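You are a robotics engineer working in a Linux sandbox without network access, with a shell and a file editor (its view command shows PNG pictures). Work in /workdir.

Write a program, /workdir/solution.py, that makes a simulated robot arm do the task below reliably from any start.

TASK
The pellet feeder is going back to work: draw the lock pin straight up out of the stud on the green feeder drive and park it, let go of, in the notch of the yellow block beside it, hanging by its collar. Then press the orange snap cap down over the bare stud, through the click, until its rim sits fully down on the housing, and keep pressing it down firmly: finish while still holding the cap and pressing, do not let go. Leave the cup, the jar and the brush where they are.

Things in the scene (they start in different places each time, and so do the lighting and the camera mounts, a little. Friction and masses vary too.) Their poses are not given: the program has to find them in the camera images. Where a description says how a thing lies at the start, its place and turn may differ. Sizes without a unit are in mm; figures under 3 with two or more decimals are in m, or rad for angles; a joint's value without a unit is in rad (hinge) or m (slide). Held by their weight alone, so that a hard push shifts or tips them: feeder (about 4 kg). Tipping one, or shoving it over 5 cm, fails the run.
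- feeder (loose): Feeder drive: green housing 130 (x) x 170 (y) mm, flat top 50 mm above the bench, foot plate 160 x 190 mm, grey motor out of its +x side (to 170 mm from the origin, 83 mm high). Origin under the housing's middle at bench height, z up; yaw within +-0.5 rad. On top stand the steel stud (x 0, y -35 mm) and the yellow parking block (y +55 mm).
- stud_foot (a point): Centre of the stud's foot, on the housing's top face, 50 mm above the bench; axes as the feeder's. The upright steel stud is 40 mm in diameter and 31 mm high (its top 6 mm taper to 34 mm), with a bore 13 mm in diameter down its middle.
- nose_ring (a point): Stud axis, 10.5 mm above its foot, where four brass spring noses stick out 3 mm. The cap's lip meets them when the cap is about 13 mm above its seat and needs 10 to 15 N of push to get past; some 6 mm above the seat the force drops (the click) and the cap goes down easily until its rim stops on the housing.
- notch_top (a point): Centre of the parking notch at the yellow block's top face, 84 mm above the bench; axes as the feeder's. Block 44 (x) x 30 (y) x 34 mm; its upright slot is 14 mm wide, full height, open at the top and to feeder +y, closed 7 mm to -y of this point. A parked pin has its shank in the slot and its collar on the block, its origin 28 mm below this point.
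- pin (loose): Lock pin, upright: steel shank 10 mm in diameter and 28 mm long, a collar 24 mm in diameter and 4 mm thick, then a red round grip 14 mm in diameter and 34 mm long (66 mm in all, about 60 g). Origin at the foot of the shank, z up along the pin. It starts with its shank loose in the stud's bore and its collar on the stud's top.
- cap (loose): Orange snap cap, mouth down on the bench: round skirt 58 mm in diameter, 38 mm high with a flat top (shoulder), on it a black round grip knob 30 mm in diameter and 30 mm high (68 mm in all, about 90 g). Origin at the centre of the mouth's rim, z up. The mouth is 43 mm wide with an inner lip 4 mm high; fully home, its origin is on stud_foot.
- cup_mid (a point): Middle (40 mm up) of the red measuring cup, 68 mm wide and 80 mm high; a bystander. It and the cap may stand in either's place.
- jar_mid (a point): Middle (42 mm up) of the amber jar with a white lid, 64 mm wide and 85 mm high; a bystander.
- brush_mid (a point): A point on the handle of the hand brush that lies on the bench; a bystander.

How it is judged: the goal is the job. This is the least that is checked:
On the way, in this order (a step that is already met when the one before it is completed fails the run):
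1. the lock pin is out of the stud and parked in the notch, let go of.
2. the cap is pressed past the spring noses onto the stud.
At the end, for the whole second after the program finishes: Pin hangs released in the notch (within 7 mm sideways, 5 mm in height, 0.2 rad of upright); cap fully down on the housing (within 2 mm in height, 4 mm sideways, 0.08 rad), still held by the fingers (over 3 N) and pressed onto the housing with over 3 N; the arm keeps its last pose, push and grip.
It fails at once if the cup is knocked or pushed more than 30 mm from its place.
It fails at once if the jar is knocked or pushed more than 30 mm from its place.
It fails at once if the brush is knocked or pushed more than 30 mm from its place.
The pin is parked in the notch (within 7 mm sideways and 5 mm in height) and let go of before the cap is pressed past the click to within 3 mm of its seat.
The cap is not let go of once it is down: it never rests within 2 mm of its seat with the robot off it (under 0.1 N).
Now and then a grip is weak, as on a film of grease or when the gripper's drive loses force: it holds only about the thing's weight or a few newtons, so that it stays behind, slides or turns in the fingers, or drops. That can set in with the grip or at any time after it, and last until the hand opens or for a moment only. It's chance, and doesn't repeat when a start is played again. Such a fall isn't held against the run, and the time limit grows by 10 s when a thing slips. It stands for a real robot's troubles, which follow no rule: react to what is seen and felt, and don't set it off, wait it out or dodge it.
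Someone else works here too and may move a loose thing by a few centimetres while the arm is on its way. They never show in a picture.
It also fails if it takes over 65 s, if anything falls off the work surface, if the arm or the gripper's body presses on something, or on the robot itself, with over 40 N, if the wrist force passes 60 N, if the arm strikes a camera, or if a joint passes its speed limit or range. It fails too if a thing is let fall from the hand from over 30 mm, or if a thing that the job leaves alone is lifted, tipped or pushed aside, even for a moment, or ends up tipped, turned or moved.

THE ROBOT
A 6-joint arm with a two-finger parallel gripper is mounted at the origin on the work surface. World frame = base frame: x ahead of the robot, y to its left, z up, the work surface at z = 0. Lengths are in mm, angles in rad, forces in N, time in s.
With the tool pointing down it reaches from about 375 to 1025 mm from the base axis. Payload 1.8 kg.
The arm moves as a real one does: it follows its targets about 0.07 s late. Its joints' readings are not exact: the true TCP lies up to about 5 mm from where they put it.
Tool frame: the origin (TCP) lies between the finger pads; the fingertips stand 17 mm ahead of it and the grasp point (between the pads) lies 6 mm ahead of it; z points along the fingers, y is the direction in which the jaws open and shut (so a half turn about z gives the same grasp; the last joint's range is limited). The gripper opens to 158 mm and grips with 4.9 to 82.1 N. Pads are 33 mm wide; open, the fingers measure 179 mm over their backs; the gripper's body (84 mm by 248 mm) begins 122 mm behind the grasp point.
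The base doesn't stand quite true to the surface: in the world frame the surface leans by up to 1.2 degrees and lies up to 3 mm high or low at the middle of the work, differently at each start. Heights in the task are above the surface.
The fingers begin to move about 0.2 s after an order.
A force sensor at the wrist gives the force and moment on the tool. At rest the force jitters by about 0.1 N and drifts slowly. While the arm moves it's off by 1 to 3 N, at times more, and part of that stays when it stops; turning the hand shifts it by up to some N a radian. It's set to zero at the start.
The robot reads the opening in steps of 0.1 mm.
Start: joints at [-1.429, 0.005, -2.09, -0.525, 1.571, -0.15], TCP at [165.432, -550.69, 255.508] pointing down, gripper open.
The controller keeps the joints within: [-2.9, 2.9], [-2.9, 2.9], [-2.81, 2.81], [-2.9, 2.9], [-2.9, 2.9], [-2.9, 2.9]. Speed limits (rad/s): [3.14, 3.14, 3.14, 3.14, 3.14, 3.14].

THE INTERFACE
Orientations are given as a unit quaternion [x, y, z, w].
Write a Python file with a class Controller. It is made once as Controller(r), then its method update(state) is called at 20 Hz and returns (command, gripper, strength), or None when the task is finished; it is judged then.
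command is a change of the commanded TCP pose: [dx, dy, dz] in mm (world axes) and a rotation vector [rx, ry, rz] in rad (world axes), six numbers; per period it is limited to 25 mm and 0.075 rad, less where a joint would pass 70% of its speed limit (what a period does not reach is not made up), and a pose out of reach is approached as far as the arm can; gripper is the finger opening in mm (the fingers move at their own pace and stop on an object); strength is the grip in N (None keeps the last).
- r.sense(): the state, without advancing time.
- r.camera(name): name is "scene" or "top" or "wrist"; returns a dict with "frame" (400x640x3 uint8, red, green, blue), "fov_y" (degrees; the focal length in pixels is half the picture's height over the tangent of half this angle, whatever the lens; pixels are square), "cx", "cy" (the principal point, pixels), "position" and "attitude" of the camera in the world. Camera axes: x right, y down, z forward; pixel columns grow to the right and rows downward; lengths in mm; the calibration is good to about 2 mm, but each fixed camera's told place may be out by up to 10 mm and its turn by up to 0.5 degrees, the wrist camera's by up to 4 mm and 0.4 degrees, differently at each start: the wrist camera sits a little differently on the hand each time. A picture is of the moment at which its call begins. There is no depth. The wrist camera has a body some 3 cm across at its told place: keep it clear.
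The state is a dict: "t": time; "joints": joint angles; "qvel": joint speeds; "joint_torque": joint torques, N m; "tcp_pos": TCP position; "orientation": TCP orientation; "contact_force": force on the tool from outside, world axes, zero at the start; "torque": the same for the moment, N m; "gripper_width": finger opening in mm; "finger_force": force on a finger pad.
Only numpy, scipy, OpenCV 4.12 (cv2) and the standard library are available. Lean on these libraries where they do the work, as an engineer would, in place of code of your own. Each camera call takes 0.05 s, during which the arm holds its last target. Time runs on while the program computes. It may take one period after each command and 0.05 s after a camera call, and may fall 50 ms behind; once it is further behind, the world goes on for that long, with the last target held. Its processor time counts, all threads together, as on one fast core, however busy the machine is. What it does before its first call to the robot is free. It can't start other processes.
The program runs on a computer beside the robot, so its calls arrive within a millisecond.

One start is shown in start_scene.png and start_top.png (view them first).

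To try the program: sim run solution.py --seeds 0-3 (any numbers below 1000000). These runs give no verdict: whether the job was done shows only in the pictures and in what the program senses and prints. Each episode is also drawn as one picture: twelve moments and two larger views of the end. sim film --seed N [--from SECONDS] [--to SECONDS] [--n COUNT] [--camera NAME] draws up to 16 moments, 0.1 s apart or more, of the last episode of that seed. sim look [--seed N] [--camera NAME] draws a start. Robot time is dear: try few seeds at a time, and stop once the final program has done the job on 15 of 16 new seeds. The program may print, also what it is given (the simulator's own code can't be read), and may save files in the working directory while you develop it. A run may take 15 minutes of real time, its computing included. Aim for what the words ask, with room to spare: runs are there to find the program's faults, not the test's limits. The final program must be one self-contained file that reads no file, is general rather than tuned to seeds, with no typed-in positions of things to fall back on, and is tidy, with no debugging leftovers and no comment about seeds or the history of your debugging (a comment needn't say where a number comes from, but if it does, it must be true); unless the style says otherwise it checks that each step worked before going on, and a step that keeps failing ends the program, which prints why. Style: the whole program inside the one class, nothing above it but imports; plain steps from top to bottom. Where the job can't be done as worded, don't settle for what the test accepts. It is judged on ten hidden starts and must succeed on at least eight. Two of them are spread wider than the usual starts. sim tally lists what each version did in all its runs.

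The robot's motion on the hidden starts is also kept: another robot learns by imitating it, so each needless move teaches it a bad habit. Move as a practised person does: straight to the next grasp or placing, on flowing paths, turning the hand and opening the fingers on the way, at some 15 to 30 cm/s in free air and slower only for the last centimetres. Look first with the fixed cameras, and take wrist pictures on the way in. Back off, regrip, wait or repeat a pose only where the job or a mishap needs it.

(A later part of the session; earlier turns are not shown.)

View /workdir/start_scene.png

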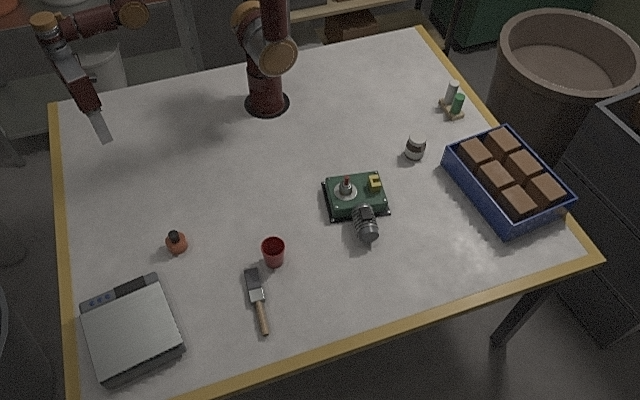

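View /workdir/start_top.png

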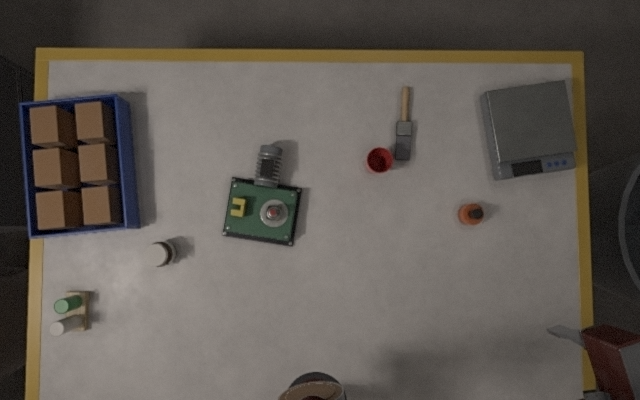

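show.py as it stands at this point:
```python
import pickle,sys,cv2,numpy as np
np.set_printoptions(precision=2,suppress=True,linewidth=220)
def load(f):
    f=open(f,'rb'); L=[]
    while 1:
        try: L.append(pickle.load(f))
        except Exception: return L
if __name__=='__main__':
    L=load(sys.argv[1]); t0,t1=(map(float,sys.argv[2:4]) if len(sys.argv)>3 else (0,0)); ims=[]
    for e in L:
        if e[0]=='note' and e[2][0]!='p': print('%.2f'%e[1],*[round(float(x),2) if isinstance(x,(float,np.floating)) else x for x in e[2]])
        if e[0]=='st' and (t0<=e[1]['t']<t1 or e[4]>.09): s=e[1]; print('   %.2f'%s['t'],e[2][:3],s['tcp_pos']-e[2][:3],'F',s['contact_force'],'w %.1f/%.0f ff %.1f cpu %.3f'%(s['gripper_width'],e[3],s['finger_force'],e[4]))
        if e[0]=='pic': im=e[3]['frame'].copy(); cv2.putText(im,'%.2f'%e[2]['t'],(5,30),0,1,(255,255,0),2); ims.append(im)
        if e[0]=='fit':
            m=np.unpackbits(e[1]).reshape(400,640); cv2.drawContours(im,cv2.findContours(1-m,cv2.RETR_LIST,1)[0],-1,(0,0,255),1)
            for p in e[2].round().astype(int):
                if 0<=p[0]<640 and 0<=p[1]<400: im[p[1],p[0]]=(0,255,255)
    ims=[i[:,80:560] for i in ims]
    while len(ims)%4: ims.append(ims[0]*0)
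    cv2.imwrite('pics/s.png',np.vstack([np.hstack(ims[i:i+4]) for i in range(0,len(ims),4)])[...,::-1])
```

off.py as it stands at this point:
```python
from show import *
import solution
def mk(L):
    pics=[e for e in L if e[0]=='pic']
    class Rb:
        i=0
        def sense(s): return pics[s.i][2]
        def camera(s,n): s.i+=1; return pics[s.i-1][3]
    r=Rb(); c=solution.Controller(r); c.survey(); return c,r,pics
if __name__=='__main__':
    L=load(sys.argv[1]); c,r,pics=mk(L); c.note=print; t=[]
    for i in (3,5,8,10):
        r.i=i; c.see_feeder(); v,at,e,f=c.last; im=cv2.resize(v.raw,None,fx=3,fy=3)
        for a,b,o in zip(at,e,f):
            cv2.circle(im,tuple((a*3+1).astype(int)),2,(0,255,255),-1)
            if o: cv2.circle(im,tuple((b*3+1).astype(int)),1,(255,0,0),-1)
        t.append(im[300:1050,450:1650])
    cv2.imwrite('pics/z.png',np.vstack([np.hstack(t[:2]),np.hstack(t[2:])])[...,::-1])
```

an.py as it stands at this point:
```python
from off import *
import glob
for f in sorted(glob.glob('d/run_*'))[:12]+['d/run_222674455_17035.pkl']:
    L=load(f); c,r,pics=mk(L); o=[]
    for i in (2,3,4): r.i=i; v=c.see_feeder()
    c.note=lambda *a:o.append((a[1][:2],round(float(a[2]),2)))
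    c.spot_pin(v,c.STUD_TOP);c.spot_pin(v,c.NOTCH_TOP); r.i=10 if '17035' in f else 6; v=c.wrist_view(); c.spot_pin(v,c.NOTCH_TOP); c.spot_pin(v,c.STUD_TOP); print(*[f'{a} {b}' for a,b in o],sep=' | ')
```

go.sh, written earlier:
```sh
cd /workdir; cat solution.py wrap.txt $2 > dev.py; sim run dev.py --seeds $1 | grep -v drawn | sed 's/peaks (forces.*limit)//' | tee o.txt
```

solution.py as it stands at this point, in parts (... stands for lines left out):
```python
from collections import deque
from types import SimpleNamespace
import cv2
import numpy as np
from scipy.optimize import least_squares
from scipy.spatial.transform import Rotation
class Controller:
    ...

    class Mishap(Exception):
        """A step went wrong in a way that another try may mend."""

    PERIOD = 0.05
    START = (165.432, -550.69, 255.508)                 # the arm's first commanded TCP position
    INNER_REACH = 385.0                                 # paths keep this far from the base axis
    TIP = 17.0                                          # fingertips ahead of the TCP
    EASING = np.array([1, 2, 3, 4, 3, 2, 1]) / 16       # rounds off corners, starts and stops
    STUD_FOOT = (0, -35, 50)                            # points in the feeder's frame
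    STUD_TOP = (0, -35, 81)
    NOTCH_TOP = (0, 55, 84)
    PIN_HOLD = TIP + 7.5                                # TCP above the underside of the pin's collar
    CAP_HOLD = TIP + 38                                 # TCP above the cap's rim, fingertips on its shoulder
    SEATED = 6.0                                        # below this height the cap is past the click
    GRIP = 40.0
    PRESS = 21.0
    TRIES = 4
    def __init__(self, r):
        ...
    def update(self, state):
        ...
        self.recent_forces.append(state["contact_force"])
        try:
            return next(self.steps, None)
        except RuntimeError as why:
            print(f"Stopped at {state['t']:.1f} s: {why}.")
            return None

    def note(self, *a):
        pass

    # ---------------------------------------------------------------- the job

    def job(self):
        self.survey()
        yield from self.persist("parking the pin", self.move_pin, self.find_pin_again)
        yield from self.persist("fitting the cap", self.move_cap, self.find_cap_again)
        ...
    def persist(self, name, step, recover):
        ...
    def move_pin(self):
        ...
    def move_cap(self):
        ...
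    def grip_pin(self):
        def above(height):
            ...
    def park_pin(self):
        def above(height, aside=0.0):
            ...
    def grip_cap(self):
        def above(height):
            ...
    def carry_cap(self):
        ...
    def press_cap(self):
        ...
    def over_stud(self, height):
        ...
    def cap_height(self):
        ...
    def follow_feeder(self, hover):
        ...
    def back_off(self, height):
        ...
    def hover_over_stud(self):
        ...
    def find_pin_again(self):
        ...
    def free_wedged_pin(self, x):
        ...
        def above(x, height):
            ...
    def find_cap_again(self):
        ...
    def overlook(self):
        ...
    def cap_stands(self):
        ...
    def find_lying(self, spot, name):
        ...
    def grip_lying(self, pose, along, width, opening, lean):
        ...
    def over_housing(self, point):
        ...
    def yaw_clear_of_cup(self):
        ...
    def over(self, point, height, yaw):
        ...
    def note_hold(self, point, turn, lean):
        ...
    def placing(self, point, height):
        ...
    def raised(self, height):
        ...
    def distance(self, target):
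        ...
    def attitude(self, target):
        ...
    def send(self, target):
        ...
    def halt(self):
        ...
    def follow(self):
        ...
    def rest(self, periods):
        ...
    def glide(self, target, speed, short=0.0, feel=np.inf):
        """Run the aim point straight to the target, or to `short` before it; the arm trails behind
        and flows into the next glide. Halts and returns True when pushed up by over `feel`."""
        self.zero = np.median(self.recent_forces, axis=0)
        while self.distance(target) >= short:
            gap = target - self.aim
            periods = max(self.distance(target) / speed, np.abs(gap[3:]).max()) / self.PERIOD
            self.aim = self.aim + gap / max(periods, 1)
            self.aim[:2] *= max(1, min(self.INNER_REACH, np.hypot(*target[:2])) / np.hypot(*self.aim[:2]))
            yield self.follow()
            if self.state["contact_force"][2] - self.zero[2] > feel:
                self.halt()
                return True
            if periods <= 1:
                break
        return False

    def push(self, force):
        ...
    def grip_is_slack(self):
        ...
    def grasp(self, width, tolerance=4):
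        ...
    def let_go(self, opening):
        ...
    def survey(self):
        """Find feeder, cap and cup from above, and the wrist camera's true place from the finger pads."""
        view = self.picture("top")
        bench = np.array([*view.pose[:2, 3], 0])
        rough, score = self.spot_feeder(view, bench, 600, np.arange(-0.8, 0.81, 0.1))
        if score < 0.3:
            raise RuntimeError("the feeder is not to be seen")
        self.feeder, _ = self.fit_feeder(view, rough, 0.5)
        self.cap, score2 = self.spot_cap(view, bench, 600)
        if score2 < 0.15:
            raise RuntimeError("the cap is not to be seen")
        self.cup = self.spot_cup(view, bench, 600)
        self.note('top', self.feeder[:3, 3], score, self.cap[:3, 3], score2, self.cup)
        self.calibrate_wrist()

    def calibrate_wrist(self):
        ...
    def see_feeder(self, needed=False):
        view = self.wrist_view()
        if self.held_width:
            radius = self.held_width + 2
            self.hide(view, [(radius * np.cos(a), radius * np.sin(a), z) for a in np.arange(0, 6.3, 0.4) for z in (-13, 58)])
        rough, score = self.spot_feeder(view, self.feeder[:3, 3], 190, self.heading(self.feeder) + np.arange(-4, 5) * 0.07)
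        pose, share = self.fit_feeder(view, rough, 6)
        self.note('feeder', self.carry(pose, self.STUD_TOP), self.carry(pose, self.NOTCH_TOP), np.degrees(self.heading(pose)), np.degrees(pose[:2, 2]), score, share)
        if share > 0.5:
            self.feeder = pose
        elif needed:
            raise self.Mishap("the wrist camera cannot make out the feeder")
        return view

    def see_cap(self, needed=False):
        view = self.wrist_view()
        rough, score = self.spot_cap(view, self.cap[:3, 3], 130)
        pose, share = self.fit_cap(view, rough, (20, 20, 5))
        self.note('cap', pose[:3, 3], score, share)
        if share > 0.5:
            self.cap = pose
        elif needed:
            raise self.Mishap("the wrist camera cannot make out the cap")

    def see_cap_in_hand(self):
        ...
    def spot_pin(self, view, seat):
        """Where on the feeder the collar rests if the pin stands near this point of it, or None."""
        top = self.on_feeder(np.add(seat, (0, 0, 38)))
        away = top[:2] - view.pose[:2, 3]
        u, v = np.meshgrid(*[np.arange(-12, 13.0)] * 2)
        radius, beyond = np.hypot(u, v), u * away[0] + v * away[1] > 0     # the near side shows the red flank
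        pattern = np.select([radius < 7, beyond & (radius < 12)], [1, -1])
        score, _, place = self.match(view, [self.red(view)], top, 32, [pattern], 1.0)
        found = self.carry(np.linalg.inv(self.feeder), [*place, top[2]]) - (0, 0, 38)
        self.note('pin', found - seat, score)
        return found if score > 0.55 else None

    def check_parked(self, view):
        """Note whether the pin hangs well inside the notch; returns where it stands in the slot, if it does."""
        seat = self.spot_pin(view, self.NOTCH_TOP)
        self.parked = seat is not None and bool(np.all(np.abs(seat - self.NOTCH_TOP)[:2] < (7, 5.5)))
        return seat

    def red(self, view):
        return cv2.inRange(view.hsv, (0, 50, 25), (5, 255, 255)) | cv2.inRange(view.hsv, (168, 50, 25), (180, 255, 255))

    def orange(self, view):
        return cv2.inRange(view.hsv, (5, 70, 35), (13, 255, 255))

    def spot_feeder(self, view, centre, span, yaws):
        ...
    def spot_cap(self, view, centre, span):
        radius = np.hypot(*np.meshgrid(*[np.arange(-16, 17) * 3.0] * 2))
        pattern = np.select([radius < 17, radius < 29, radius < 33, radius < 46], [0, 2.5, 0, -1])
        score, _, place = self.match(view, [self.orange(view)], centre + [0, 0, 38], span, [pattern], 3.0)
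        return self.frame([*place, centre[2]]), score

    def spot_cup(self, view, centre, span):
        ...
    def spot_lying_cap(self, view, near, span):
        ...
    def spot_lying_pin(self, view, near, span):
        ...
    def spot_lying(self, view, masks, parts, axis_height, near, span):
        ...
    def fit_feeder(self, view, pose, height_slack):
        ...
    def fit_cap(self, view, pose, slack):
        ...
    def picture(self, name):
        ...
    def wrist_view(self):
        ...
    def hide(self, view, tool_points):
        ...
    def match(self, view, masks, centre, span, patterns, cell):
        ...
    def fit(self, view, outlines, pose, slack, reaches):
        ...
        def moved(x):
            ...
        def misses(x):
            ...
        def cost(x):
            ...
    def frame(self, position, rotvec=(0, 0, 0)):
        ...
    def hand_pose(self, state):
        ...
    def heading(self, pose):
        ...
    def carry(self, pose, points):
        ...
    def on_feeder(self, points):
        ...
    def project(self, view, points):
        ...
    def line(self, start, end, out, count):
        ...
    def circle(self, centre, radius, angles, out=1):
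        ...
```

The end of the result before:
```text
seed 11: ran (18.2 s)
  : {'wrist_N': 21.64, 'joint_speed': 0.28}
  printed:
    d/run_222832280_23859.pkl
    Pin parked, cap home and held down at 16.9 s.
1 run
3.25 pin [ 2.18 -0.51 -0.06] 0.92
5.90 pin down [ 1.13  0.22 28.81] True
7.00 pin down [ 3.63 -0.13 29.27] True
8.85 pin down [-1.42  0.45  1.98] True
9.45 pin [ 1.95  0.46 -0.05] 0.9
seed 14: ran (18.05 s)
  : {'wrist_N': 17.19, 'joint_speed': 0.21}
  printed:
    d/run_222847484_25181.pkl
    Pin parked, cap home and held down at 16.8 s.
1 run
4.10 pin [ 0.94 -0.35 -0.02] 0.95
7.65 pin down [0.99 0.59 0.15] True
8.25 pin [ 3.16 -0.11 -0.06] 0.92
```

```bash
cd /workdir; python3 show.py d/run_222832280_23859.pkl 3.5 6.0 | cut -c1-130 | head -60; python3 - <<'E'
from off import *
import glob
for f in sorted(glob.glob('d/run_*'))[:12]:
    L=load(f); c,r,pics=mk(L); o=[]
    for i in (2,3,4,5): r.i=i; v=c.see_feeder(); o.append(c.feeder)
    inv=np.linalg.inv(o[2]); print(*[(c.carry(inv@p,c.STUD_TOP)-c.STUD_TOP,c.carry(inv@p,c.NOTCH_TOP)-c.NOTCH_TOP) for p in (o[1],o[3])])
E
```

```text
0.00 top [522.73 -26.08   0.15] 0.81 [ 363.34 -212.63    0.  ] 0.75 [ 542.34 -274.63]
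0.00 mount [ 1.81 -1.93 -1.69] 1.0
2.05 feeder [530.4  -59.52  83.9 ] [550.63  28.17  87.14] -13.02 [-0.82  0.03] 0.83 0.83
2.70 feeder [528.81 -58.34  79.38] [549.36  29.3   81.89] -13.24 [-1.47  0.67] 0.72 0.67
3.25 feeder [527.79 -58.2   78.42] [548.51  29.4   80.85] -13.35 [-1.36  0.69] 0.68 0.75
3.25 pin [ 2.18 -0.51 -0.06] 0.92
   3.50 [527.99 -58.23 103.23] [ 1.49 -1.14  3.57] F [ 0.41 -1.51  0.59] w 44.0/0 ff 0.0 cpu 0.000
   3.55 [527.86 -58.21 102.98] [-0.01  0.07  0.68] F [-0.31  0.69 -0.16] w 44.0/0 ff 0.0 cpu 0.000
   3.60 [527.79 -58.2  102.92] [-0.64  0.04 -0.47] F [-0.14  0.04 -0.66] w 44.0/0 ff 0.0 cpu 0.000
   3.65 [527.79 -58.2  102.92] [-0.2  -0.37 -0.31] F [ 0.35 -0.09  0.06] w 44.0/0 ff 0.0 cpu 0.000
   3.70 [527.79 -58.2  102.92] [ 0.41 -0.13  0.23] F [0.26 0.71 0.71] w 37.5/0 ff 0.0 cpu 0.000
   3.75 [527.79 -58.2  102.92] [ 0.43 -0.25  0.22] F [0.62 0.41 0.11] w 25.4/0 ff 0.0 cpu 0.000
   3.80 [527.79 -58.2  103.08] [ 0.09 -0.4  -0.22] F [-0.03 -0.15  0.32] w 13.2/0 ff 40.5 cpu 0.000
   3.85 [527.79 -58.2  103.54] [ 0.28 -0.09 -0.55] F [ 1.15  0.59 -0.13] w 13.1/0 ff 40.0 cpu 0.000
   3.90 [527.79 -58.2  104.48] [ 0.26 -0.23 -1.49] F [ 0.78  0.24 -0.55] w 13.1/0 ff 40.0 cpu 0.000
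   3.95 [527.79 -58.2  106.04] [ 0.11 -0.36 -3.18] F [ 0.2   0.11 -0.1 ] w 13.1/0 ff 40.0 cpu 0.000
   4.00 [527.79 -58.2  108.04] [ 0.2  -0.11 -5.07] F [ 1.11  0.49 -0.66] w 13.1/0 ff 40.0 cpu 0.000
   4.05 [527.79 -58.2  110.51] [-0.34 -0.23 -6.91] F [ 0.65  0.08 -0.86] w 13.1/0 ff 40.0 cpu 0.000
   4.10 [527.79 -58.2  113.48] [-1.31  0.09 -8.55] F [ 0.95 -0.77 -1.49] w 13.1/0 ff 40.0 cpu 0.000
   4.15 [527.79 -58.2  116.98] [-1.56  0.46 -9.66] F [ 2.7  -0.82 -2.22] w 13.1/0 ff 40.0 cpu 0.000
   4.20 [527.79 -58.2  121.26] [ -2.39   0.44 -11.19] F [-0.32 -0.39 -1.49] w 13.7/0 ff 9.3 cpu 0.000
   4.25 [527.79 -58.2  126.14] [ -2.99   0.94 -12.95] F [-0.08  1.42 -2.18] w 13.8/0 ff 3.6 cpu 0.000
   4.30 [527.79 -58.2  131.42] [ -2.89   0.73 -13.77] F [-0.4   0.43 -3.28] w 13.1/0 ff 40.0 cpu 0.000
   4.35 [527.79 -58.2  136.92] [ -2.03   0.46 -13.6 ] F [ 1.62 -0.48 -1.08] w 13.1/0 ff 40.0 cpu 0.001
   4.40 [527.79 -58.2  142.32] [ -1.21   0.38 -12.92] F [ 1.18  0.59 -0.03] w 13.1/0 ff 40.0 cpu 0.000
   4.45 [527.92 -57.69 147.27] [ -1.12  -0.3  -12.08] F [ 0.3   0.53 -0.14] w 13.1/0 ff 40.0 cpu 0.000
   4.50 [528.29 -56.14 151.43] [ -1.47  -1.83 -10.68] F [-0.04 -0.65 -0.32] w 13.1/0 ff 40.0 cpu 0.000
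   4.55 [529.03 -53.04 154.46] [-1.99 -4.56 -8.4 ] F [-0.7   0.06 -0.22] w 13.1/0 ff 40.0 cpu 0.000
   4.60 [530.26 -47.87 156.22] [-2.64 -8.54 -5.43] F [-0.61 -0.18  0.34] w 13.1/0 ff 40.0 cpu 0.000
   4.65 [531.86 -41.15 157.05] [ -3.22 -12.71  -2.56] F [-0.19 -1.2   0.35] w 13.1/0 ff 40.0 cpu 0.000
   4.70 [533.71 -33.4  157.29] [ -3.62 -15.91  -0.47] F [-0.48 -1.41 -0.07] w 13.1/0 ff 40.0 cpu 0.000
   4.75 [535.69 -25.13 157.29] [ -4.08 -17.55   0.39] F [ 0.76  0.05 -1.  ] w 13.1/0 ff 40.0 cpu 0.000
   4.80 [537.66 -16.86 157.29] [ -4.82 -18.08   0.85] F [-0.36 -0.1  -0.96] w 13.1/0 ff 40.0 cpu 0.000
   4.85 [539.63  -8.6  157.29] [ -4.51 -17.73   1.98] F [0.44 0.29 0.01] w 13.1/0 ff 40.0 cpu 0.000
   4.90 [541.61  -0.33 157.29] [ -3.84 -17.32   2.69] F [ 0.26  0.94 -0.09] w 13.1/0 ff 40.0 cpu 0.000
   4.95 [543.53   7.73 157.29] [ -3.89 -17.25   2.71] F [ 1.62 -1.03 -0.92] w 13.1/0 ff 40.0 cpu 0.000
   5.00 [545.28  15.06 157.29] [ -3.89 -15.99   2.52] F [ 0.83 -1.96 -0.5 ] w 13.1/0 ff 40.0 cpu 0.000
   5.05 [546.73  21.14 157.29] [ -3.59 -13.81   2.4 ] F [-0.52 -0.72 -0.29] w 13.1/0 ff 40.0 cpu 0.000
5.10 feeder [528.98 -56.66  79.67] [549.39  30.98  82.99] -13.12 [-0.38 -0.12] 0.63 0.69
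   5.10 [547.76  25.46 157.16] [ -2.77 -10.51   2.49] F [-0.67  1.    0.47] w 13.1/0 ff 40.0 cpu 0.023
   5.20 [548.35  27.92 156.77] [-1.12 -3.7   2.37] F [ 0.75  2.96 -0.28] w 13.1/0 ff 40.0 cpu 0.000
   5.25 [548.62  29.05 155.98] [-1.07 -4.86  2.5 ] F [ 0.07 -4.06 -0.18] w 13.1/0 ff 40.0 cpu 0.000
   5.30 [548.69  29.36 154.63] [-0.45 -0.47  3.08] F [ 1.    1.76 -0.16] w 13.1/0 ff 40.0 cpu 0.000
   5.35 [548.69  29.36 152.85] [-0.64  1.05  3.8 ] F [0.43 2.11 0.39] w 13.1/0 ff 40.0 cpu 0.000
   5.40 [548.69  29.36 150.77] [-1.14  0.4   3.94] F [ 0.69 -0.57  0.09] w 13.1/0 ff 40.0 cpu 0.000
   5.45 [548.69  29.36 148.54] [-1.11  0.7   4.25] F [-0.27  0.29 -1.28] w 13.1/0 ff 40.0 cpu 0.000
   5.50 [548.69  29.36 146.29] [0.6  0.84 5.66] F [ 0.81  1.   -0.71] w 13.1/0 ff 40.0 cpu 0.000
   5.55 [548.69  29.36 144.04] [ 2.53 -0.01  7.2 ] F [ 1.55 -0.25  1.01] w 13.1/0 ff 40.0 cpu 0.000
   5.60 [548.69  29.36 141.79] [2.73 0.28 7.21] F [ 0.66 -0.12  0.6 ] w 13.1/0 ff 40.0 cpu 0.000
   5.65 [548.69  29.36 139.54] [1.61 0.65 6.14] F [ 0.26  1.25 -1.22] w 13.1/0 ff 40.0 cpu 0.000
   5.70 [548.69  29.36 137.29] [0.63 0.32 5.19] F [-0.43 -1.43 -1.08] w 13.1/0 ff 40.0 cpu 0.000
   5.75 [548.69  29.36 135.04] [0.33 0.44 4.89] F [-0.14 -0.64 -0.52] w 13.1/0 ff 40.0 cpu 0.000
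   5.80 [548.69  29.36 132.79] [0.4  0.58 4.97] F [ 0.4  -0.33 -0.47] w 13.1/0 ff 40.0 cpu 0.000
   5.85 [548.69  29.36 130.54] [0.48 0.33 5.03] F [ 0.55 -0.8  -0.03] w 13.1/0 ff 40.0 cpu 0.000
5.90 pin down [ 1.13  0.22 28.81] True
   5.90 [548.69  29.36 130.79] [1.13 0.22 3.31] F [-3.96  0.5  10.59] w 13.1/0 ff 40.0 cpu 0.000
   5.95 [548.69  29.36 131.54] [3.22 0.1  2.69] F [-5.09  0.77 18.03] w 13.1/0 ff 40.0 cpu 0.000
7.00 pin down [ 3.63 -0.13 29.27] True
8.85 pin down [-1.42  0.45  1.98] True
9.45 pin [ 1.95  0.46 -0.05] 0.9
(array([ 0.21, -0.17,  0.11]), array([ 0.51, -0.19,  0.45])) (array([-0.14,  0.12,  1.25]), array([0.16, 0.06, 2.66]))
(array([0.23, 0.28, 0.81]), array([0.27, 0.3 , 0.26])) (array([0.92, 0.41, 2.71]), array([1.04, 0.35, 4.04]))
(array([ 0.12, -0.08,  0.1 ]), array([ 0.31, -0.09,  0.49])) (array([-0.24,  0.92,  1.17]), array([-0.09,  0.88,  2.11]))
(array([ 1.1 , -0.23,  2.39]), array([ 0.89, -0.22,  2.05])) (array([0.4 , 0.01, 2.2 ]), array([ 0.11, -0.07,  4.13]))
(array([1.04, 0.1 , 0.94]), array([0.88, 0.1 , 1.02])) (array([0.69, 1.48, 1.05]), array([0.44, 1.45, 1.87]))
(array([0.14, 0.03, 0.4 ]), array([0.41, 0.02, 0.59])) (array([-0.54,  0.11,  0.98]), array([-0.02,  0.02,  3.04]))
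(array([0.07, 0.01, 0.48]), array([0.32, 0.02, 0.35])) (array([-0.49,  0.05,  0.09]), array([-0.31,  0.03,  0.61]))
(array([ 0.51, -0.31, -0.17]), array([ 0.59, -0.33,  0.42])) (array([0.75, 0.18, 1.3 ]), array([1.07, 0.11, 2.85]))
(array([ 0.5 , -0.05,  0.72]), array([ 0.39, -0.04,  0.33])) (array([0.42, 0.28, 1.66]), array([0.58, 0.21, 3.31]))
(array([ 0.13,  1.09, -0.42]), array([-0.02,  1.09, -0.43])) (array([-0.46,  2.56,  0.81]), array([-0.75,  2.57,  0.29]))
(array([1.03, 0.53, 1.53]), array([0.35, 0.55, 0.55])) (array([0.72, 0.82, 3.05]), array([-0.05,  0.79,  3.8 ]))
(array([0.66, 0.06, 0.67]), array([0.54, 0.06, 0.53])) (array([-0.18,  0.21,  0.01]), array([-0.15,  0.2 ,  0.43]))
```

```bash
cd /workdir; sed 's/COND/d > 12/; s/DUR/.25/g; s/self.held_width == 30/10 < (self.held_width or 0) < 15/; s/g = 36/g = 20/' inj2.txt > a.txt; bash go.sh 11 a.txt; for f in $(grep -o 'd/run.*pkl' o.txt); do python3 show.py $f | grep -E 'pin|lying'; done
sed -i 's/d > 12/d > 30/' a.txt; bash go.sh 14 a.txt; for f in $(grep -o 'd/run.*pkl' o.txt); do python3 show.py $f | grep -E 'pin|lying'; done
```

```text
seed 11: ran (11.0 s)
  : {'wrist_N': 9.53, 'joint_speed': 0.2}
  printed:
    d/run_222881410_25985.pkl
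    Mishap at 5.0 s while parking the pin: it slipped out of the fingers.
    Mishap at 6.8 s while parking the pin: the pin is not between the fingers.
    Mishap at 8.2 s while parking the pin: the pin is not between the fingers.
    Mishap at 9.7 s while parking the pin: the pin is not between the fingers.
    Stopped at 9.7 s: parking the pin failed 4 times.
1 run
3.25 pin [ 2.18 -0.51 -0.06] 0.92
6.05 pin [ 10.47 -13.97  -0.38] 0.0
6.05 pin [ 9.51 20.73 -0.09] 0.76
6.75 pin [10.37 21.87 -0.15] 0.5
7.50 pin [ 14.96 -16.06  -0.44] 0.0
7.50 pin [ 9.62 20.67 -0.09] 0.77
8.20 pin [11.42 21.2  -0.21] 0.49
8.95 pin [ 13.11 -16.43  -0.39] 0.0
8.95 pin [ 9.5  20.73 -0.15] 0.78
9.65 pin [11.43 21.2  -0.21] 0.49
seed 14: ran (37.75 s, 0.7 s of it while the program computed)
  : {'wrist_N': 29.91, 'joint_speed': 0.69}
  printed:
    d/run_222893617_27286.pkl
    Mishap at 6.0 s while parking the pin: it slipped out of the fingers.
    Pin parked, cap home and held down at 36.5 s.
1 run
4.10 pin [ 0.94 -0.35 -0.02] 0.95
7.10 pin [-25.73 -11.74   0.31] 0.0
7.10 pin [ 6.65 17.8   0.13] 0.27
7.90 lying wrist [648.33 195.8   61.65] -1.05 0.78
8.93 lying close [651.13 193.    61.65] -1.05 0.68
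14.97 lying wrist [621.57 180.28  61.65] -1.05 0.73
17.21 lying close [617.37 185.88  61.65] -1.05 0.76
17.90 lying close [617.37 185.88  61.65] -1.05 0.77
21.25 lying grip [ 0.4  -0.1  12.17]
25.75 pin down [ 0.82 -0.22  9.13] True
28.35 pin [-1.54  1.62  0.02] 0.92
```

```bash
cd /workdir; python3 - <<'E'
s=open('/workdir/solution.py').read()
def rep(a,b):
    global s
    assert a in s,a
    s=s.replace(a,b)
rep("return found if score > 0.55 else None","return found if score > 0.55 and np.all(np.abs(found - seat)[:2] < (7, 16)) else None")
rep("bool(np.all(np.abs(seat - self.NOTCH_TOP)[:2] < (7, 5.5)))","abs(seat[1] - self.NOTCH_TOP[1]) < 5.5")
rep("np.abs(gap[3:]).max())","np.abs(gap[3:]).max() / self.TURN_RATE)")
rep("    TIP = 17.0 ","    TURN_RATE = 0.8\n    TIP = 17.0 ")
open('/workdir/solution.py','w').write(s)
E
cat > an.py <<'E'
from off import *
import glob,copy
seen=set()
for f in sorted(glob.glob('d/run_*')+glob.glob('old/run_*')):
    L=load(f); P=[e for e in L if e[0]=='pic']; k=round(P[0][3]['position'][0],2)
    if k in seen or len(P)<12: continue
    seen.add(k); o=[]
    for gain,add in (((1,1,1),0),((.55,.55,.55),0),((1.5,1.5,1.5),0),((1.15,1,.8),0),((.85,1,1.2),0),((.75,.75,.75),30)):
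        Q=[(e[0],e[1],e[2],dict(e[3],frame=np.clip(e[3]['frame']*gain+add,0,255).astype('u1'))) for e in P]
        c,r,_=mk(Q)
        if not o: ref=c.cap[:3,3].copy(),c.feeder[:3,3].copy()
        err=max(np.abs(c.cap[:3,3]-ref[0]).max(),np.abs(c.feeder[:3,3]-ref[1]).max())
        r.i=0; v=c.picture('top'); b=np.array([*v.pose[:2,3],0]); s1=c.spot_cap(v,b,600)[1]
        cv2.circle(v.clear,tuple(c.project(v,c.cap[None,:3,3]+[0,0,38])[0].astype(int)),22,0,-1); s2=c.spot_cap(v,b,600)[1]
        sh=[]; c.note=lambda *a:sh.append(a[-1])
        for i in (2,3,4): r.i=i; c.see_feeder()
        o.append('%.2f/%.2f e%.0f f%.2f'%(s1,s2,err,min(sh[1:])))
    print(' | '.join(o))
E
python3 an.py; python3 - <<'E'
from show import *
S=[e for e in load('d/run_222893617_27286.pkl') if e[0]=='st']; v=np.array([abs(e[1]['qvel']) for e in S]); i=v.max(1).argmax(); print(S[i][1]['t'],v[i],S[i][1]['joints'],S[i][2])
E
```

```text
0.78/0.16 e0 f0.85 | 0.61/0.16 e0 f0.73 | 0.79/0.16 e0 f0.83 | 0.79/0.16 e0 f0.86 | 0.78/0.16 e0 f0.81 | 0.35/0.16 e3 f0.90
0.90/0.16 e0 f0.76 | 0.81/0.16 e3 f0.69 | 0.91/0.20 e0 f0.81 | 0.90/0.16 e0 f0.76 | 0.90/0.16 e0 f0.79 | 0.39/0.16 e3 f0.77
0.73/0.16 e0 f0.70 | 0.70/0.16 e3 f0.58 | 0.73/0.16 e0 f0.65 | 0.73/0.16 e0 f0.69 | 0.73/0.16 e0 f0.66 | 0.35/0.16 e6 f0.80
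0.75/0.30 e0 f0.67 | 0.58/0.17 e3 f0.51 | 0.75/0.35 e0 f0.69 | 0.74/0.43 e0 f0.75 | 0.75/0.30 e0 f0.70 | 0.25/0.17 e6 f0.82
0.82/0.53 e0 f0.89 | 0.81/0.42 e0 f0.88 | 0.81/0.52 e0 f0.92 | 0.80/0.52 e0 f0.86 | 0.83/0.54 e0 f0.93 | 0.43/0.17 e6 f0.88
0.66/0.21 e0 f0.87 | 0.63/0.17 e0 f0.79 | 0.69/0.21 e0 f0.81 | 0.66/0.20 e0 f0.84 | 0.67/0.21 e0 f0.83 | 0.22/0.16 e3 f0.90
0.69/0.16 e0 f0.86 | 0.66/0.16 e0 f0.68 | 0.69/0.16 e0 f0.91 | 0.70/0.16 e0 f0.88 | 0.67/0.16 e0 f0.90 | 0.23/0.16 e6 f0.91
0.90/0.21 e0 f0.70 | 0.79/0.16 e3 f0.60 | 0.90/0.27 e0 f0.65 | 0.90/0.33 e0 f0.62 | 0.90/0.29 e0 f0.65 | 0.56/0.16 e3 f0.69
26.7 [0.23 0.02 0.78 2.17 0.57 1.89] [ 0.52  0.54 -1.94 -0.89  0.66  1.61] [668.37 204.06 169.47  -0.97  -0.84]
Traceback (most recent call last):
  File "/workdir/an.py", line 10, in <module>
    c,r,_=mk(Q)
          ~~^^^
  File "/workdir/off.py", line 9, in mk
    r=Rb(); c=solution.Controller(r); c.survey(); return c,r,pics
                                      ~~~~~~~~^^
  File "/workdir/solution.py", line 503, in survey
    raise RuntimeError("the cap is not to be seen")
RuntimeError: the cap is not to be seen
```

```bash
cd /workdir; cat > an.py <<'E'
from off import *
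import glob
seen={}
for f in sorted(glob.glob('d/run_*')+glob.glob('old/run_*')):
    L=load(f); P=[e for e in L if e[0]=='pic']; seen[round(P[0][3]['position'][0],2)]=P
for S,H,core in ((70,13,0),(50,13,0),(50,12,0),(50,13,-4),(45,12,-4)):
  print(S,H,core)
  for gain,add in (((1,1,1),0),((.55,.55,.55),0),((1.15,1,.8),0),((.75,.75,.75),30)):
    o=[]
    for P in seen.values():
        c,r,_=mk(P); ref=c.cap[:3,3]; e=P[0]
        Q=[(e[0],e[1],e[2],dict(e[3],frame=np.clip(e[3]['frame']*gain+add,0,255).astype('u1')))]
        c.r.sense=lambda:e[2]; c.r.camera=lambda n:Q[0][3]; v=c.picture('top'); b=np.array([*v.pose[:2,3],38])
        rad=np.hypot(*np.meshgrid(*[np.arange(-16,17)*3.]*2)); pat=np.select([rad<8,rad<17,rad<29,rad<33,rad<46],[core,0,2.5,0,-1]); m=cv2.inRange(v.hsv,(5,S,30),(H,255,255))
        s1,_,p=c.match(v,[m],b,600,[pat],3.); ok=np.abs(p-ref[:2]).max()<10
        cv2.circle(v.clear,tuple(c.project(v,ref[None]+[0,0,38])[0].astype(int)),22,0,-1); s2,_,p2=c.match(v,[m],b,600,[pat],3.)
        o.append((s1*ok,s2,*p2))
    o=np.array(o); print('  ',len(o),'min %.2f max2 %.2f margin %.2f'%(o[:,0].min(),o[:,1].max(),(o[:,0]-o[:,1]).min()),o[o[:,1].argmax(),2:])
E
python3 an.py
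```

```text
70 13 0
   17 min 0.48 max2 0.54 margin 0.28 [513.58 541.31]
   17 min 0.48 max2 0.55 margin 0.31 [513.69 537.03]
   17 min 0.50 max2 0.51 margin 0.29 [510.58 541.31]
   17 min 0.00 max2 0.17 margin -0.17 [ 410.52 -266.62]
50 13 0
   17 min 0.78 max2 0.55 margin 0.33 [510.58 541.31]
   17 min 0.67 max2 0.56 margin 0.39 [510.69 537.03]
   17 min 0.79 max2 0.54 margin 0.39 [507.58 541.31]
   17 min 0.42 max2 0.56 margin 0.03 [762.58 577.31]
50 12 0
   17 min 0.78 max2 0.50 margin 0.41 [510.58 541.31]
   17 min 0.67 max2 0.55 margin 0.40 [543.69 567.03]
   17 min 0.79 max2 0.50 margin 0.37 [512.3  548.87]
   17 min 0.42 max2 0.46 margin 0.25 [516.69 540.03]
50 13 -4
   17 min 0.72 max2 0.42 margin 0.41 [500.62 564.09]
   17 min 0.67 max2 0.42 margin 0.48 [510.69 537.03]
   17 min 0.72 max2 0.40 margin 0.43 [507.58 541.31]
   17 min 0.47 max2 0.42 margin 0.18 [522.34 552.37]
45 12 -4
   17 min 0.76 max2 0.45 margin 0.39 [510.58 541.31]
   17 min 0.70 max2 0.41 margin 0.55 [543.69 567.03]
   17 min 0.75 max2 0.42 margin 0.41 [507.58 538.31]
   17 min 0.55 max2 0.42 margin 0.33 [513.69 540.03]
```

```bash
cd /workdir; python3 - <<'E'
import re
s=open('/workdir/solution.py').read()
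def rep(a,b):
    global s
    assert a in s,a
    s=s.replace(a,b)
rep("(5, 70, 35), (13, 255, 255)","(5, 45, 30), (12, 255, 255)")
rep("np.select([radius < 17, radius < 29, radius < 33, radius < 46], [0, 2.5, 0, -1])","np.select([radius < r for r in (8, 17, 29, 33, 46)], [-4, 0, 2.5, 0, -1])")
rep("(0, 50, 25)","(0, 40, 25)"); rep("(168, 50, 25)","(168, 40, 25)")
rep('''        if share > 0.5:
            self.feeder = pose''','''        if score > 0.3 and share > 0.35:
            self.feeder = pose''')
rep("score2 < 0.15","score < 0.25"); rep("self.cap, score2 =","self.cap, score =")
open('/workdir/dbg.py','w').write(s.replace("score2","score"))
rep('''    def note(self, *a):
        pass

''','')
s=re.sub(r"^ *self\.note\(.*\n","",s,flags=re.M)
rep("rough, score = self.spot_cap(view, self.cap[:3, 3], 130)","rough, _ = self.spot_cap(view, self.cap[:3, 3], 130)")
s=s.replace("note_hold","remember_hold")
open('/workdir/solution.py','w').write(s)
E
sed -n 1,420p solution.py
```

```text
from collections import deque
from types import SimpleNamespace

import cv2
import numpy as np
from scipy.optimize import least_squares
from scipy.spatial.transform import Rotation


class Controller:
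    """Parks the lock pin in its notch, then presses the snap cap home and keeps pressing.

    The job is a generator that yields one command per period. Hand targets are
    (x, y, z, yaw, pitch); poses of things and cameras are 4x4 matrices. Units: mm, rad, N, s.
    """

    class Mishap(Exception):
        """A step went wrong in a way that another try may mend."""

    PERIOD = 0.05
    START = (165.432, -550.69, 255.508)                 # the arm's first commanded TCP position
    INNER_REACH = 385.0                                 # paths keep this far from the base axis
    TURN_RATE = 0.8
    TIP = 17.0                                          # fingertips ahead of the TCP
    EASING = np.array([1, 2, 3, 4, 3, 2, 1]) / 16       # rounds off corners, starts and stops
    STUD_FOOT = (0, -35, 50)                            # points in the feeder's frame
    STUD_TOP = (0, -35, 81)
    NOTCH_TOP = (0, 55, 84)
    PIN_HOLD = TIP + 7.5                                # TCP above the underside of the pin's collar
    CAP_HOLD = TIP + 38                                 # TCP above the cap's rim, fingertips on its shoulder
    SEATED = 6.0                                        # below this height the cap is past the click
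    GRIP = 40.0
    PRESS = 21.0
    TRIES = 4

    def __init__(self, r):
        cv2.setNumThreads(1)
        self.r = r
        self.state = r.sense()
        self.sent = np.array([*self.START, self.heading(self.hand_pose(self.state)), 0.0])
        self.halt()
        self.opening, self.strength = self.state["gripper_width"], self.GRIP
        self.held_width = None
        self.recent_forces = deque([self.state["contact_force"]], 25)
        self.zero = self.state["contact_force"]
        self.mount = np.eye(4)
        self.feeder = self.cap = self.cup = self.hold = None
        self.pin_seat, self.parked = self.STUD_TOP, False
        self.cap_off_centre = 0.0
        self.steps = self.job()

    def update(self, state):
        self.state = state
        self.recent_forces.append(state["contact_force"])
        try:
            return next(self.steps, None)
        except RuntimeError as why:
            print(f"Stopped at {state['t']:.1f} s: {why}.")
            return None

    # ---------------------------------------------------------------- the job

    def job(self):
        self.survey()
        yield from self.persist("parking the pin", self.move_pin, self.find_pin_again)
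        yield from self.persist("fitting the cap", self.move_cap, self.find_cap_again)
        print(f"Pin parked, cap home and held down at {self.state['t']:.1f} s.")

    def persist(self, name, step, recover):
        """Run a step; after a mishap, take stock and try it again."""
        for attempt in range(self.TRIES):
            try:
                if attempt:
                    yield from recover()
                return (yield from step())
            except self.Mishap as why:
                print(f"Mishap at {self.state['t']:.1f} s while {name}: {why}.")
                self.halt()
        raise RuntimeError(f"{name} failed {self.TRIES} times")

    def move_pin(self):
        if self.parked:
            return
        if not self.held_width:
            yield from self.grip_pin()
        yield from self.park_pin()

    def move_cap(self):
        yield from self.grip_cap()
        x, y, z = self.cap[:3, 3] - self.on_feeder(self.STUD_FOOT)
        if np.hypot(x, y) > 6 or z > 22:                    # a dropped cap may sit on the stud already
            yield from self.carry_cap()
        yield from self.press_cap()

    def grip_pin(self):
        def above(height):
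            return self.over(self.on_feeder(self.pin_seat), self.PIN_HOLD + height, self.heading(self.feeder))

        self.opening = 44
        if self.distance(above(75)) > 150:
            yield from self.glide(above(85), 280, short=70)
            self.see_feeder()
            yield from self.glide(above(75), 220)
        yield from self.glide(above(38), 150)
        self.see_feeder(needed=True)
        yield from self.glide(above(0), 90)
        view = self.see_feeder(needed=True)
        if self.spot_pin(view, self.pin_seat) is None:
            raise self.Mishap("the pin is not between the fingers")
        yield from self.glide(above(0), 90)
        yield from self.rest(2)
        yield from self.grasp(14)
        self.remember_hold(self.on_feeder(self.pin_seat), turn=0, lean=0)

    def park_pin(self):
        def above(height, aside=0.0):
            return self.placing(self.on_feeder(np.add(self.NOTCH_TOP, (aside, 0, 0))), height)

        yield from self.glide(self.raised(12), 50)
        yield from self.glide(self.raised(above(52)[2] - self.aim[2]), 110)
        yield from self.glide(above(52), 170)
        yield from self.follow_feeder(lambda: above(52))

        # A stop at the height of the shank's length means the shank missed the slot.
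        for aside in (0, 2.5, -2.5, 5, -5, 8, -8):
            yield from self.glide(above(50, aside), 60)
            touched = yield from self.glide(above(4, aside), 45, feel=6)
            if not touched:
                touched = yield from self.glide(above(-8, aside), 15, feel=4)
            if touched and self.state["tcp_pos"][2] - above(0)[2] < 22:
                break
            yield from self.glide(self.raised(above(48)[2] - self.aim[2]), 80)
        else:
            raise RuntimeError("the pin will not go into the notch")

        yield from self.let_go(48)
        yield from self.glide(self.raised(52), 170)
        if self.aim[4]:                                     # a leaning camera cannot judge the pin's place
            yield from self.hover_over_stud()
        self.check_parked(self.wrist_view())
        if not self.parked:
            raise self.Mishap("the pin does not hang in the notch")

    def grip_cap(self):
        def above(height):
            return self.over(self.cap[:3, 3], self.CAP_HOLD + height, yaw)

        yaw = self.yaw_clear_of_cup()
        self.opening = 50
        yield from self.glide(above(85), 260)
        self.see_cap()
        yield from self.glide(above(42), 160)
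        self.see_cap(needed=True)
        yield from self.glide(above(7), 90)
        self.see_cap(needed=True)
        if not (yield from self.glide(above(-8), 18, feel=5)):
            raise self.Mishap("the fingertips did not meet the cap's shoulder")
        if self.state["tcp_pos"][2] - above(0)[2] > 12:
            raise self.Mishap("a finger came down on the knob")
        self.aim = self.raised(2)
        yield from self.grasp(30)

    def carry_cap(self):
        """Lift the cap clear of the bystanders, carry it over and start it on the stud."""
        self.see_cap_in_hand()
        clear_height = max(self.over_stud(56)[2], self.cap[2, 3] + self.CAP_HOLD + 50)
        yield from self.glide(self.raised(12), 80)
        yield from self.glide(self.raised(clear_height - self.aim[2]), 200)
        yield from self.glide(self.over_stud(56), 240)
        yield from self.follow_feeder(lambda: self.over_stud(56))
        yield from self.glide(self.over_stud(17), 55, feel=7)

    def press_cap(self):
        """Push through the click and leave the arm pressing, the knob firmly gripped."""
        for _ in range(self.TRIES):
            yield from self.push(self.PRESS)
            if self.cap_height() > self.SEATED:
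                # If the cap has slid down in the fingers, a light grip brings their tips back to its shoulder.
                self.strength = 5
                yield from self.rest(6)
                yield from self.push(self.PRESS)
                self.strength = self.GRIP
                yield from self.rest(6)
            if self.SEATED < self.cap_height() < 22:
                yield from self.push(1.5 * self.PRESS)
            if self.cap_height() <= self.SEATED:
                break
            print(f"The cap stops {self.cap_height():.0f} mm above its seat; lining it up afresh.")
            yield from self.glide(self.raised(self.over_stud(56)[2] - self.aim[2]), 100)
            yield from self.rest(8)
            self.see_feeder()
            self.see_cap_in_hand()
            yield from self.glide(self.over_stud(54), 60)
            yield from self.glide(self.over_stud(17), 55, feel=7)
        else:
            raise RuntimeError("the cap will not go down over the stud")

        if self.grip_is_slack():                            # the fingertips keep pressing on the shoulder meanwhile
            yield from self.grasp(30)
            yield from self.push(self.PRESS)
        if self.state["contact_force"][2] - self.zero[2] < 0.5 * self.PRESS:
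            raise RuntimeError("the cap is down but not under pressure")

    def over_stud(self, height):
        """The hand target that holds the cap's rim this high above its seat."""
        offset = self.attitude(self.aim).apply([self.cap_off_centre, 0, 0])
        return self.over(self.on_feeder(self.STUD_FOOT) - offset, self.CAP_HOLD + height, self.aim[3])

    def cap_height(self):
        return self.state["tcp_pos"][2] - self.CAP_HOLD - self.on_feeder(self.STUD_FOOT)[2]

    def follow_feeder(self, hover):
        """Look on arrival; keep the close-up fit of the feeder unless someone has moved it."""
        yield from self.rest(2)
        known = self.feeder
        self.see_feeder()
        points = [self.STUD_TOP, self.NOTCH_TOP]
        if np.abs(self.on_feeder(points) - self.carry(known, points))[:, :2].max() < 4:
            self.feeder = known
        else:
            yield from self.glide(hover(), 150)
            yield from self.rest(6)
            self.see_feeder()

    # ---------------------------------------------------------------- after a mishap

    def back_off(self, height):
        """Open the hand and rise to at least this height above the bench."""
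        self.held_width, self.opening, self.strength = None, 50, self.GRIP
        yield from self.glide(self.raised(max(self.feeder[2, 3] + height - self.aim[2], 0)), 180)

    def hover_over_stud(self):
        yield from self.glide(self.over(self.on_feeder(self.STUD_TOP), 85, self.heading(self.feeder)), 150)
        yield from self.rest(8)

    def find_pin_again(self):
        yield from self.back_off(160)
        yield from self.hover_over_stud()
        view = self.see_feeder(needed=True)
        in_slot = self.check_parked(view)
        self.pin_seat = self.STUD_TOP if in_slot is None else in_slot
        if self.spot_pin(view, self.pin_seat) is not None:
            return

        yield from self.overlook()
        lying = yield from self.find_lying(self.spot_lying_pin, "pin")
        x, y, _ = self.carry(np.linalg.inv(self.feeder) @ lying, (35, 0, 0))
        if abs(x) < 18 and -20 < y < 45 and abs(np.sin(self.heading(lying) - self.heading(self.feeder))) > 0.7:
            yield from self.free_wedged_pin(x)
            yield from self.overlook()
            lying = yield from self.find_lying(self.spot_lying_pin, "pin")

        # Leant into the slot, the pin swings upright on its collar when let go of.
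        way = yield from self.grip_lying(lying, along=55, width=14, opening=28, lean=0.4)
        self.remember_hold(self.carry(lying, (28, 0, 2)), turn=-way * np.pi / 2, lean=-way * 1.0)

    def free_wedged_pin(self, x):
        """Take a pin that is caught between stud and block by its middle and lay it down beside them."""
        def above(x, height):
            return self.over(self.on_feeder((x, 12, 50)), self.TIP + height, self.heading(self.feeder) + np.pi / 2)

        self.opening = 42
        yield from self.glide(above(x, 80), 200)
        yield from self.glide(above(x, 45), 120)
        yield from self.glide(above(x, 6), 45, feel=6)
        self.aim = self.raised(2)
        yield from self.grasp(17, tolerance=10)
        yield from self.glide(self.raised(8), 60)
        yield from self.glide(above(-42, self.aim[2] - above(-42, 0)[2]), 90)
        yield from self.glide(above(-42, 0), 30, feel=4)
        yield from self.let_go(42)

    def find_cap_again(self):
        yield from self.back_off(160)
        yield from self.overlook()
        if self.cap_stands():
            return
        lying = yield from self.find_lying(self.spot_lying_cap, "cap")
        if self.cap_stands():
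            return

        # Set down nearly upright where it last stood, the cap rocks onto its rim.
        way = yield from self.grip_lying(lying, along=65, width=30, opening=50, lean=0.7)
        self.remember_hold(self.carry(lying, (0, 0, 12)), turn=way * np.pi / 2, lean=-way * 0.95)
        yield from self.glide(self.raised(self.feeder[2, 3] + 170 - self.aim[2]), 200)
        yield from self.glide(self.placing(self.cap[:3, 3], 110), 240)
        if not (yield from self.glide(self.placing(self.cap[:3, 3], 25), 120, feel=10)):
            yield from self.glide(self.placing(self.cap[:3, 3], -15), 30, feel=5)
        yield from self.let_go(80)
        yield from self.rest(5)
        yield from self.glide(self.raised(70), 180)
        yield from self.glide(self.over(self.cap[:3, 3], 180, self.heading(self.feeder)), 180)
        yield from self.rest(6)
        if not self.cap_stands():
            raise self.Mishap("the cap fell over again")

    def overlook(self):
        """Rise and open the hand wide, to see the bench around and past the fingers."""
        self.opening = 120
        yield from self.glide(self.raised(max(self.feeder[2, 3] + 210 - self.aim[2], 0)), 180)
        yield from self.rest(10)

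    def cap_stands(self):
        """Whether the cap stands below the hand: on the bench, the housing, the noses or the stud."""
        view = self.wrist_view()
        sightings = []
        for level in self.feeder[2, 3] + np.array([0, 50, 63, 81]):
            rough, _ = self.spot_cap(view, np.array([*self.aim[:2], level]), 200)
            pose, share = self.fit_cap(view, rough, (20, 20, 3))
            if (pose[2, 3] - self.feeder[2, 3] > 25) == self.over_housing(pose[:3, 3]):
                sightings.append((pose, share))
        pose, share = max(sightings, key=lambda sighting: sighting[1], default=(None, 0))
        if share > 0.6:
            self.cap = pose
        return share > 0.6

    def find_lying(self, spot, name):
        """Find a fallen thing, go over it, and return its pose once it has stopped rolling."""
        pose, score = spot(self.wrist_view(), self.aim[:2], 280)
        if score < 0.42:
            pose, score = spot(self.picture("top"), self.aim[:2], 450)
        for _ in range(self.TRIES):
            if score < 0.42 or np.hypot(*pose[:2, 3]) < self.INNER_REACH - 50:
                break
            middle, yaw = self.carry(pose, (35, 0, 0)), self.heading(self.feeder)
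            under_camera = middle - 50 * np.array([np.cos(yaw), np.sin(yaw), 0])
            yield from self.glide(self.over([*under_camera[:2], self.feeder[2, 3]], 170, yaw), 220)
            yield from self.rest(9)
            pose, score = spot(self.wrist_view(), middle[:2], 140)
            if score >= 0.42 and np.linalg.norm(self.carry(pose, (35, 0, 0)) - middle) < 6:
                return pose
        raise RuntimeError(f"the fallen {name} is not to be found lying still within reach")

    def grip_lying(self, pose, along, width, opening, lean):
        """Grip a lying thing across its handle, the hand leaning a little towards the handle's end.
        Returns 1 or -1 as that end points along or against the hand's x axis."""
        point = self.carry(pose, (along, 0, 0))
        radial = np.arctan2(point[1], point[0])
        way = np.sign(np.cos(self.heading(pose) - radial))
        yaw = radial + (self.heading(pose) - radial + np.pi / 2) % np.pi - np.pi / 2
        inwards = max(-np.cos(self.heading(pose) - radial), 0.01)      # the wrist has little room near the base
        lean = np.clip((np.hypot(*point[:2]) - 330) / (400 * inwards), 0.2, lean)
        grip = np.array([*point, yaw, way * lean])
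        self.opening = opening
        yield from self.glide(np.array([*point[:2], self.aim[2], *grip[3:]]), 200)
        if not (yield from self.glide(grip + [0, 0, 22, 0, 0], 90, feel=10)):
            yield from self.glide(grip - [0, 0, 15, 0, 0], 22, feel=4)
        if self.state["tcp_pos"][2] - point[2] > 20:
            raise self.Mishap("something is in the way of the fingers")
        self.aim = self.raised(1.5)
        yield from self.grasp(width)
        return way

    def over_housing(self, point):
        x, y, _ = self.carry(np.linalg.inv(self.feeder), point)
        return abs(x) < 65 and abs(y) < 85

    def yaw_clear_of_cup(self):
        """The hand's yaw, turned just enough to keep a finger from coming down beside a nearby cup."""
        yaw = self.heading(self.feeder)
        if self.cup is None or np.linalg.norm(self.cup - self.cap[:2, 3]) > 110:
            return yaw
        dx, dy = self.cup - self.cap[:2, 3]
        bearing = (np.arctan2(dy, dx) - yaw + np.pi / 2) % np.pi - np.pi / 2
        return yaw + bearing - np.clip(bearing, -0.7, 0.7)

    # ---------------------------------------------------------------- motion

    def over(self, point, height, yaw):
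        return np.array([point[0], point[1], point[2] + height, yaw, 0.0])

    def remember_hold(self, point, turn, lean):
        """Remember where a point of the held thing is in the hand, and how the hand will put it down."""
        x, _, z = self.attitude(self.sent).inv().apply(point - self.state["tcp_pos"])
        self.hold = (x, 0, z), turn, lean

    def placing(self, point, height):
        """The hand target that holds the remembered point this high above a place."""
        in_hand, turn, lean = self.hold
        target = np.array([*point, self.heading(self.feeder) + turn, lean])
        target[:3] += [0, 0, height] - self.attitude(target).apply(in_hand)
        return target

    def raised(self, height):
        return self.aim + [0, 0, height, 0, 0]

    def distance(self, target):
        return np.linalg.norm(target[:3] - self.aim[:3])

    def attitude(self, target):
        return Rotation.from_euler("ZYX", [target[3], target[4], np.pi])

    def send(self, target):
        """The command that takes the commanded pose to the target; notices a thing gone from the hand."""
        if self.held_width and self.state["gripper_width"] < self.held_width - 4:
            raise self.Mishap("it slipped out of the fingers")
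        turn = self.attitude(target) * self.attitude(self.sent).inv()
        command = np.r_[target[:3] - self.sent[:3], turn.as_rotvec()]
        self.sent = target
        return command, self.opening, self.strength

    def halt(self):
        self.aim = self.sent
        self.trail = deque([self.aim] * len(self.EASING), len(self.EASING))

    def follow(self):
        """One period of following the aim point through the easing filter."""
        self.trail.append(self.aim)
        target = self.EASING @ np.array(self.trail)
        if target[2] < self.sent[2] - 0.1 and self.state["contact_force"][2] > 20:
            if self.held_width:
                raise RuntimeError("the thing in the hand ran into something")
            raise self.Mishap("the hand ran into something")
        return self.send(target)

    def rest(self, periods):
        for _ in range(periods):
            yield self.follow()

    def glide(self, target, speed, short=0.0, feel=np.inf):
```

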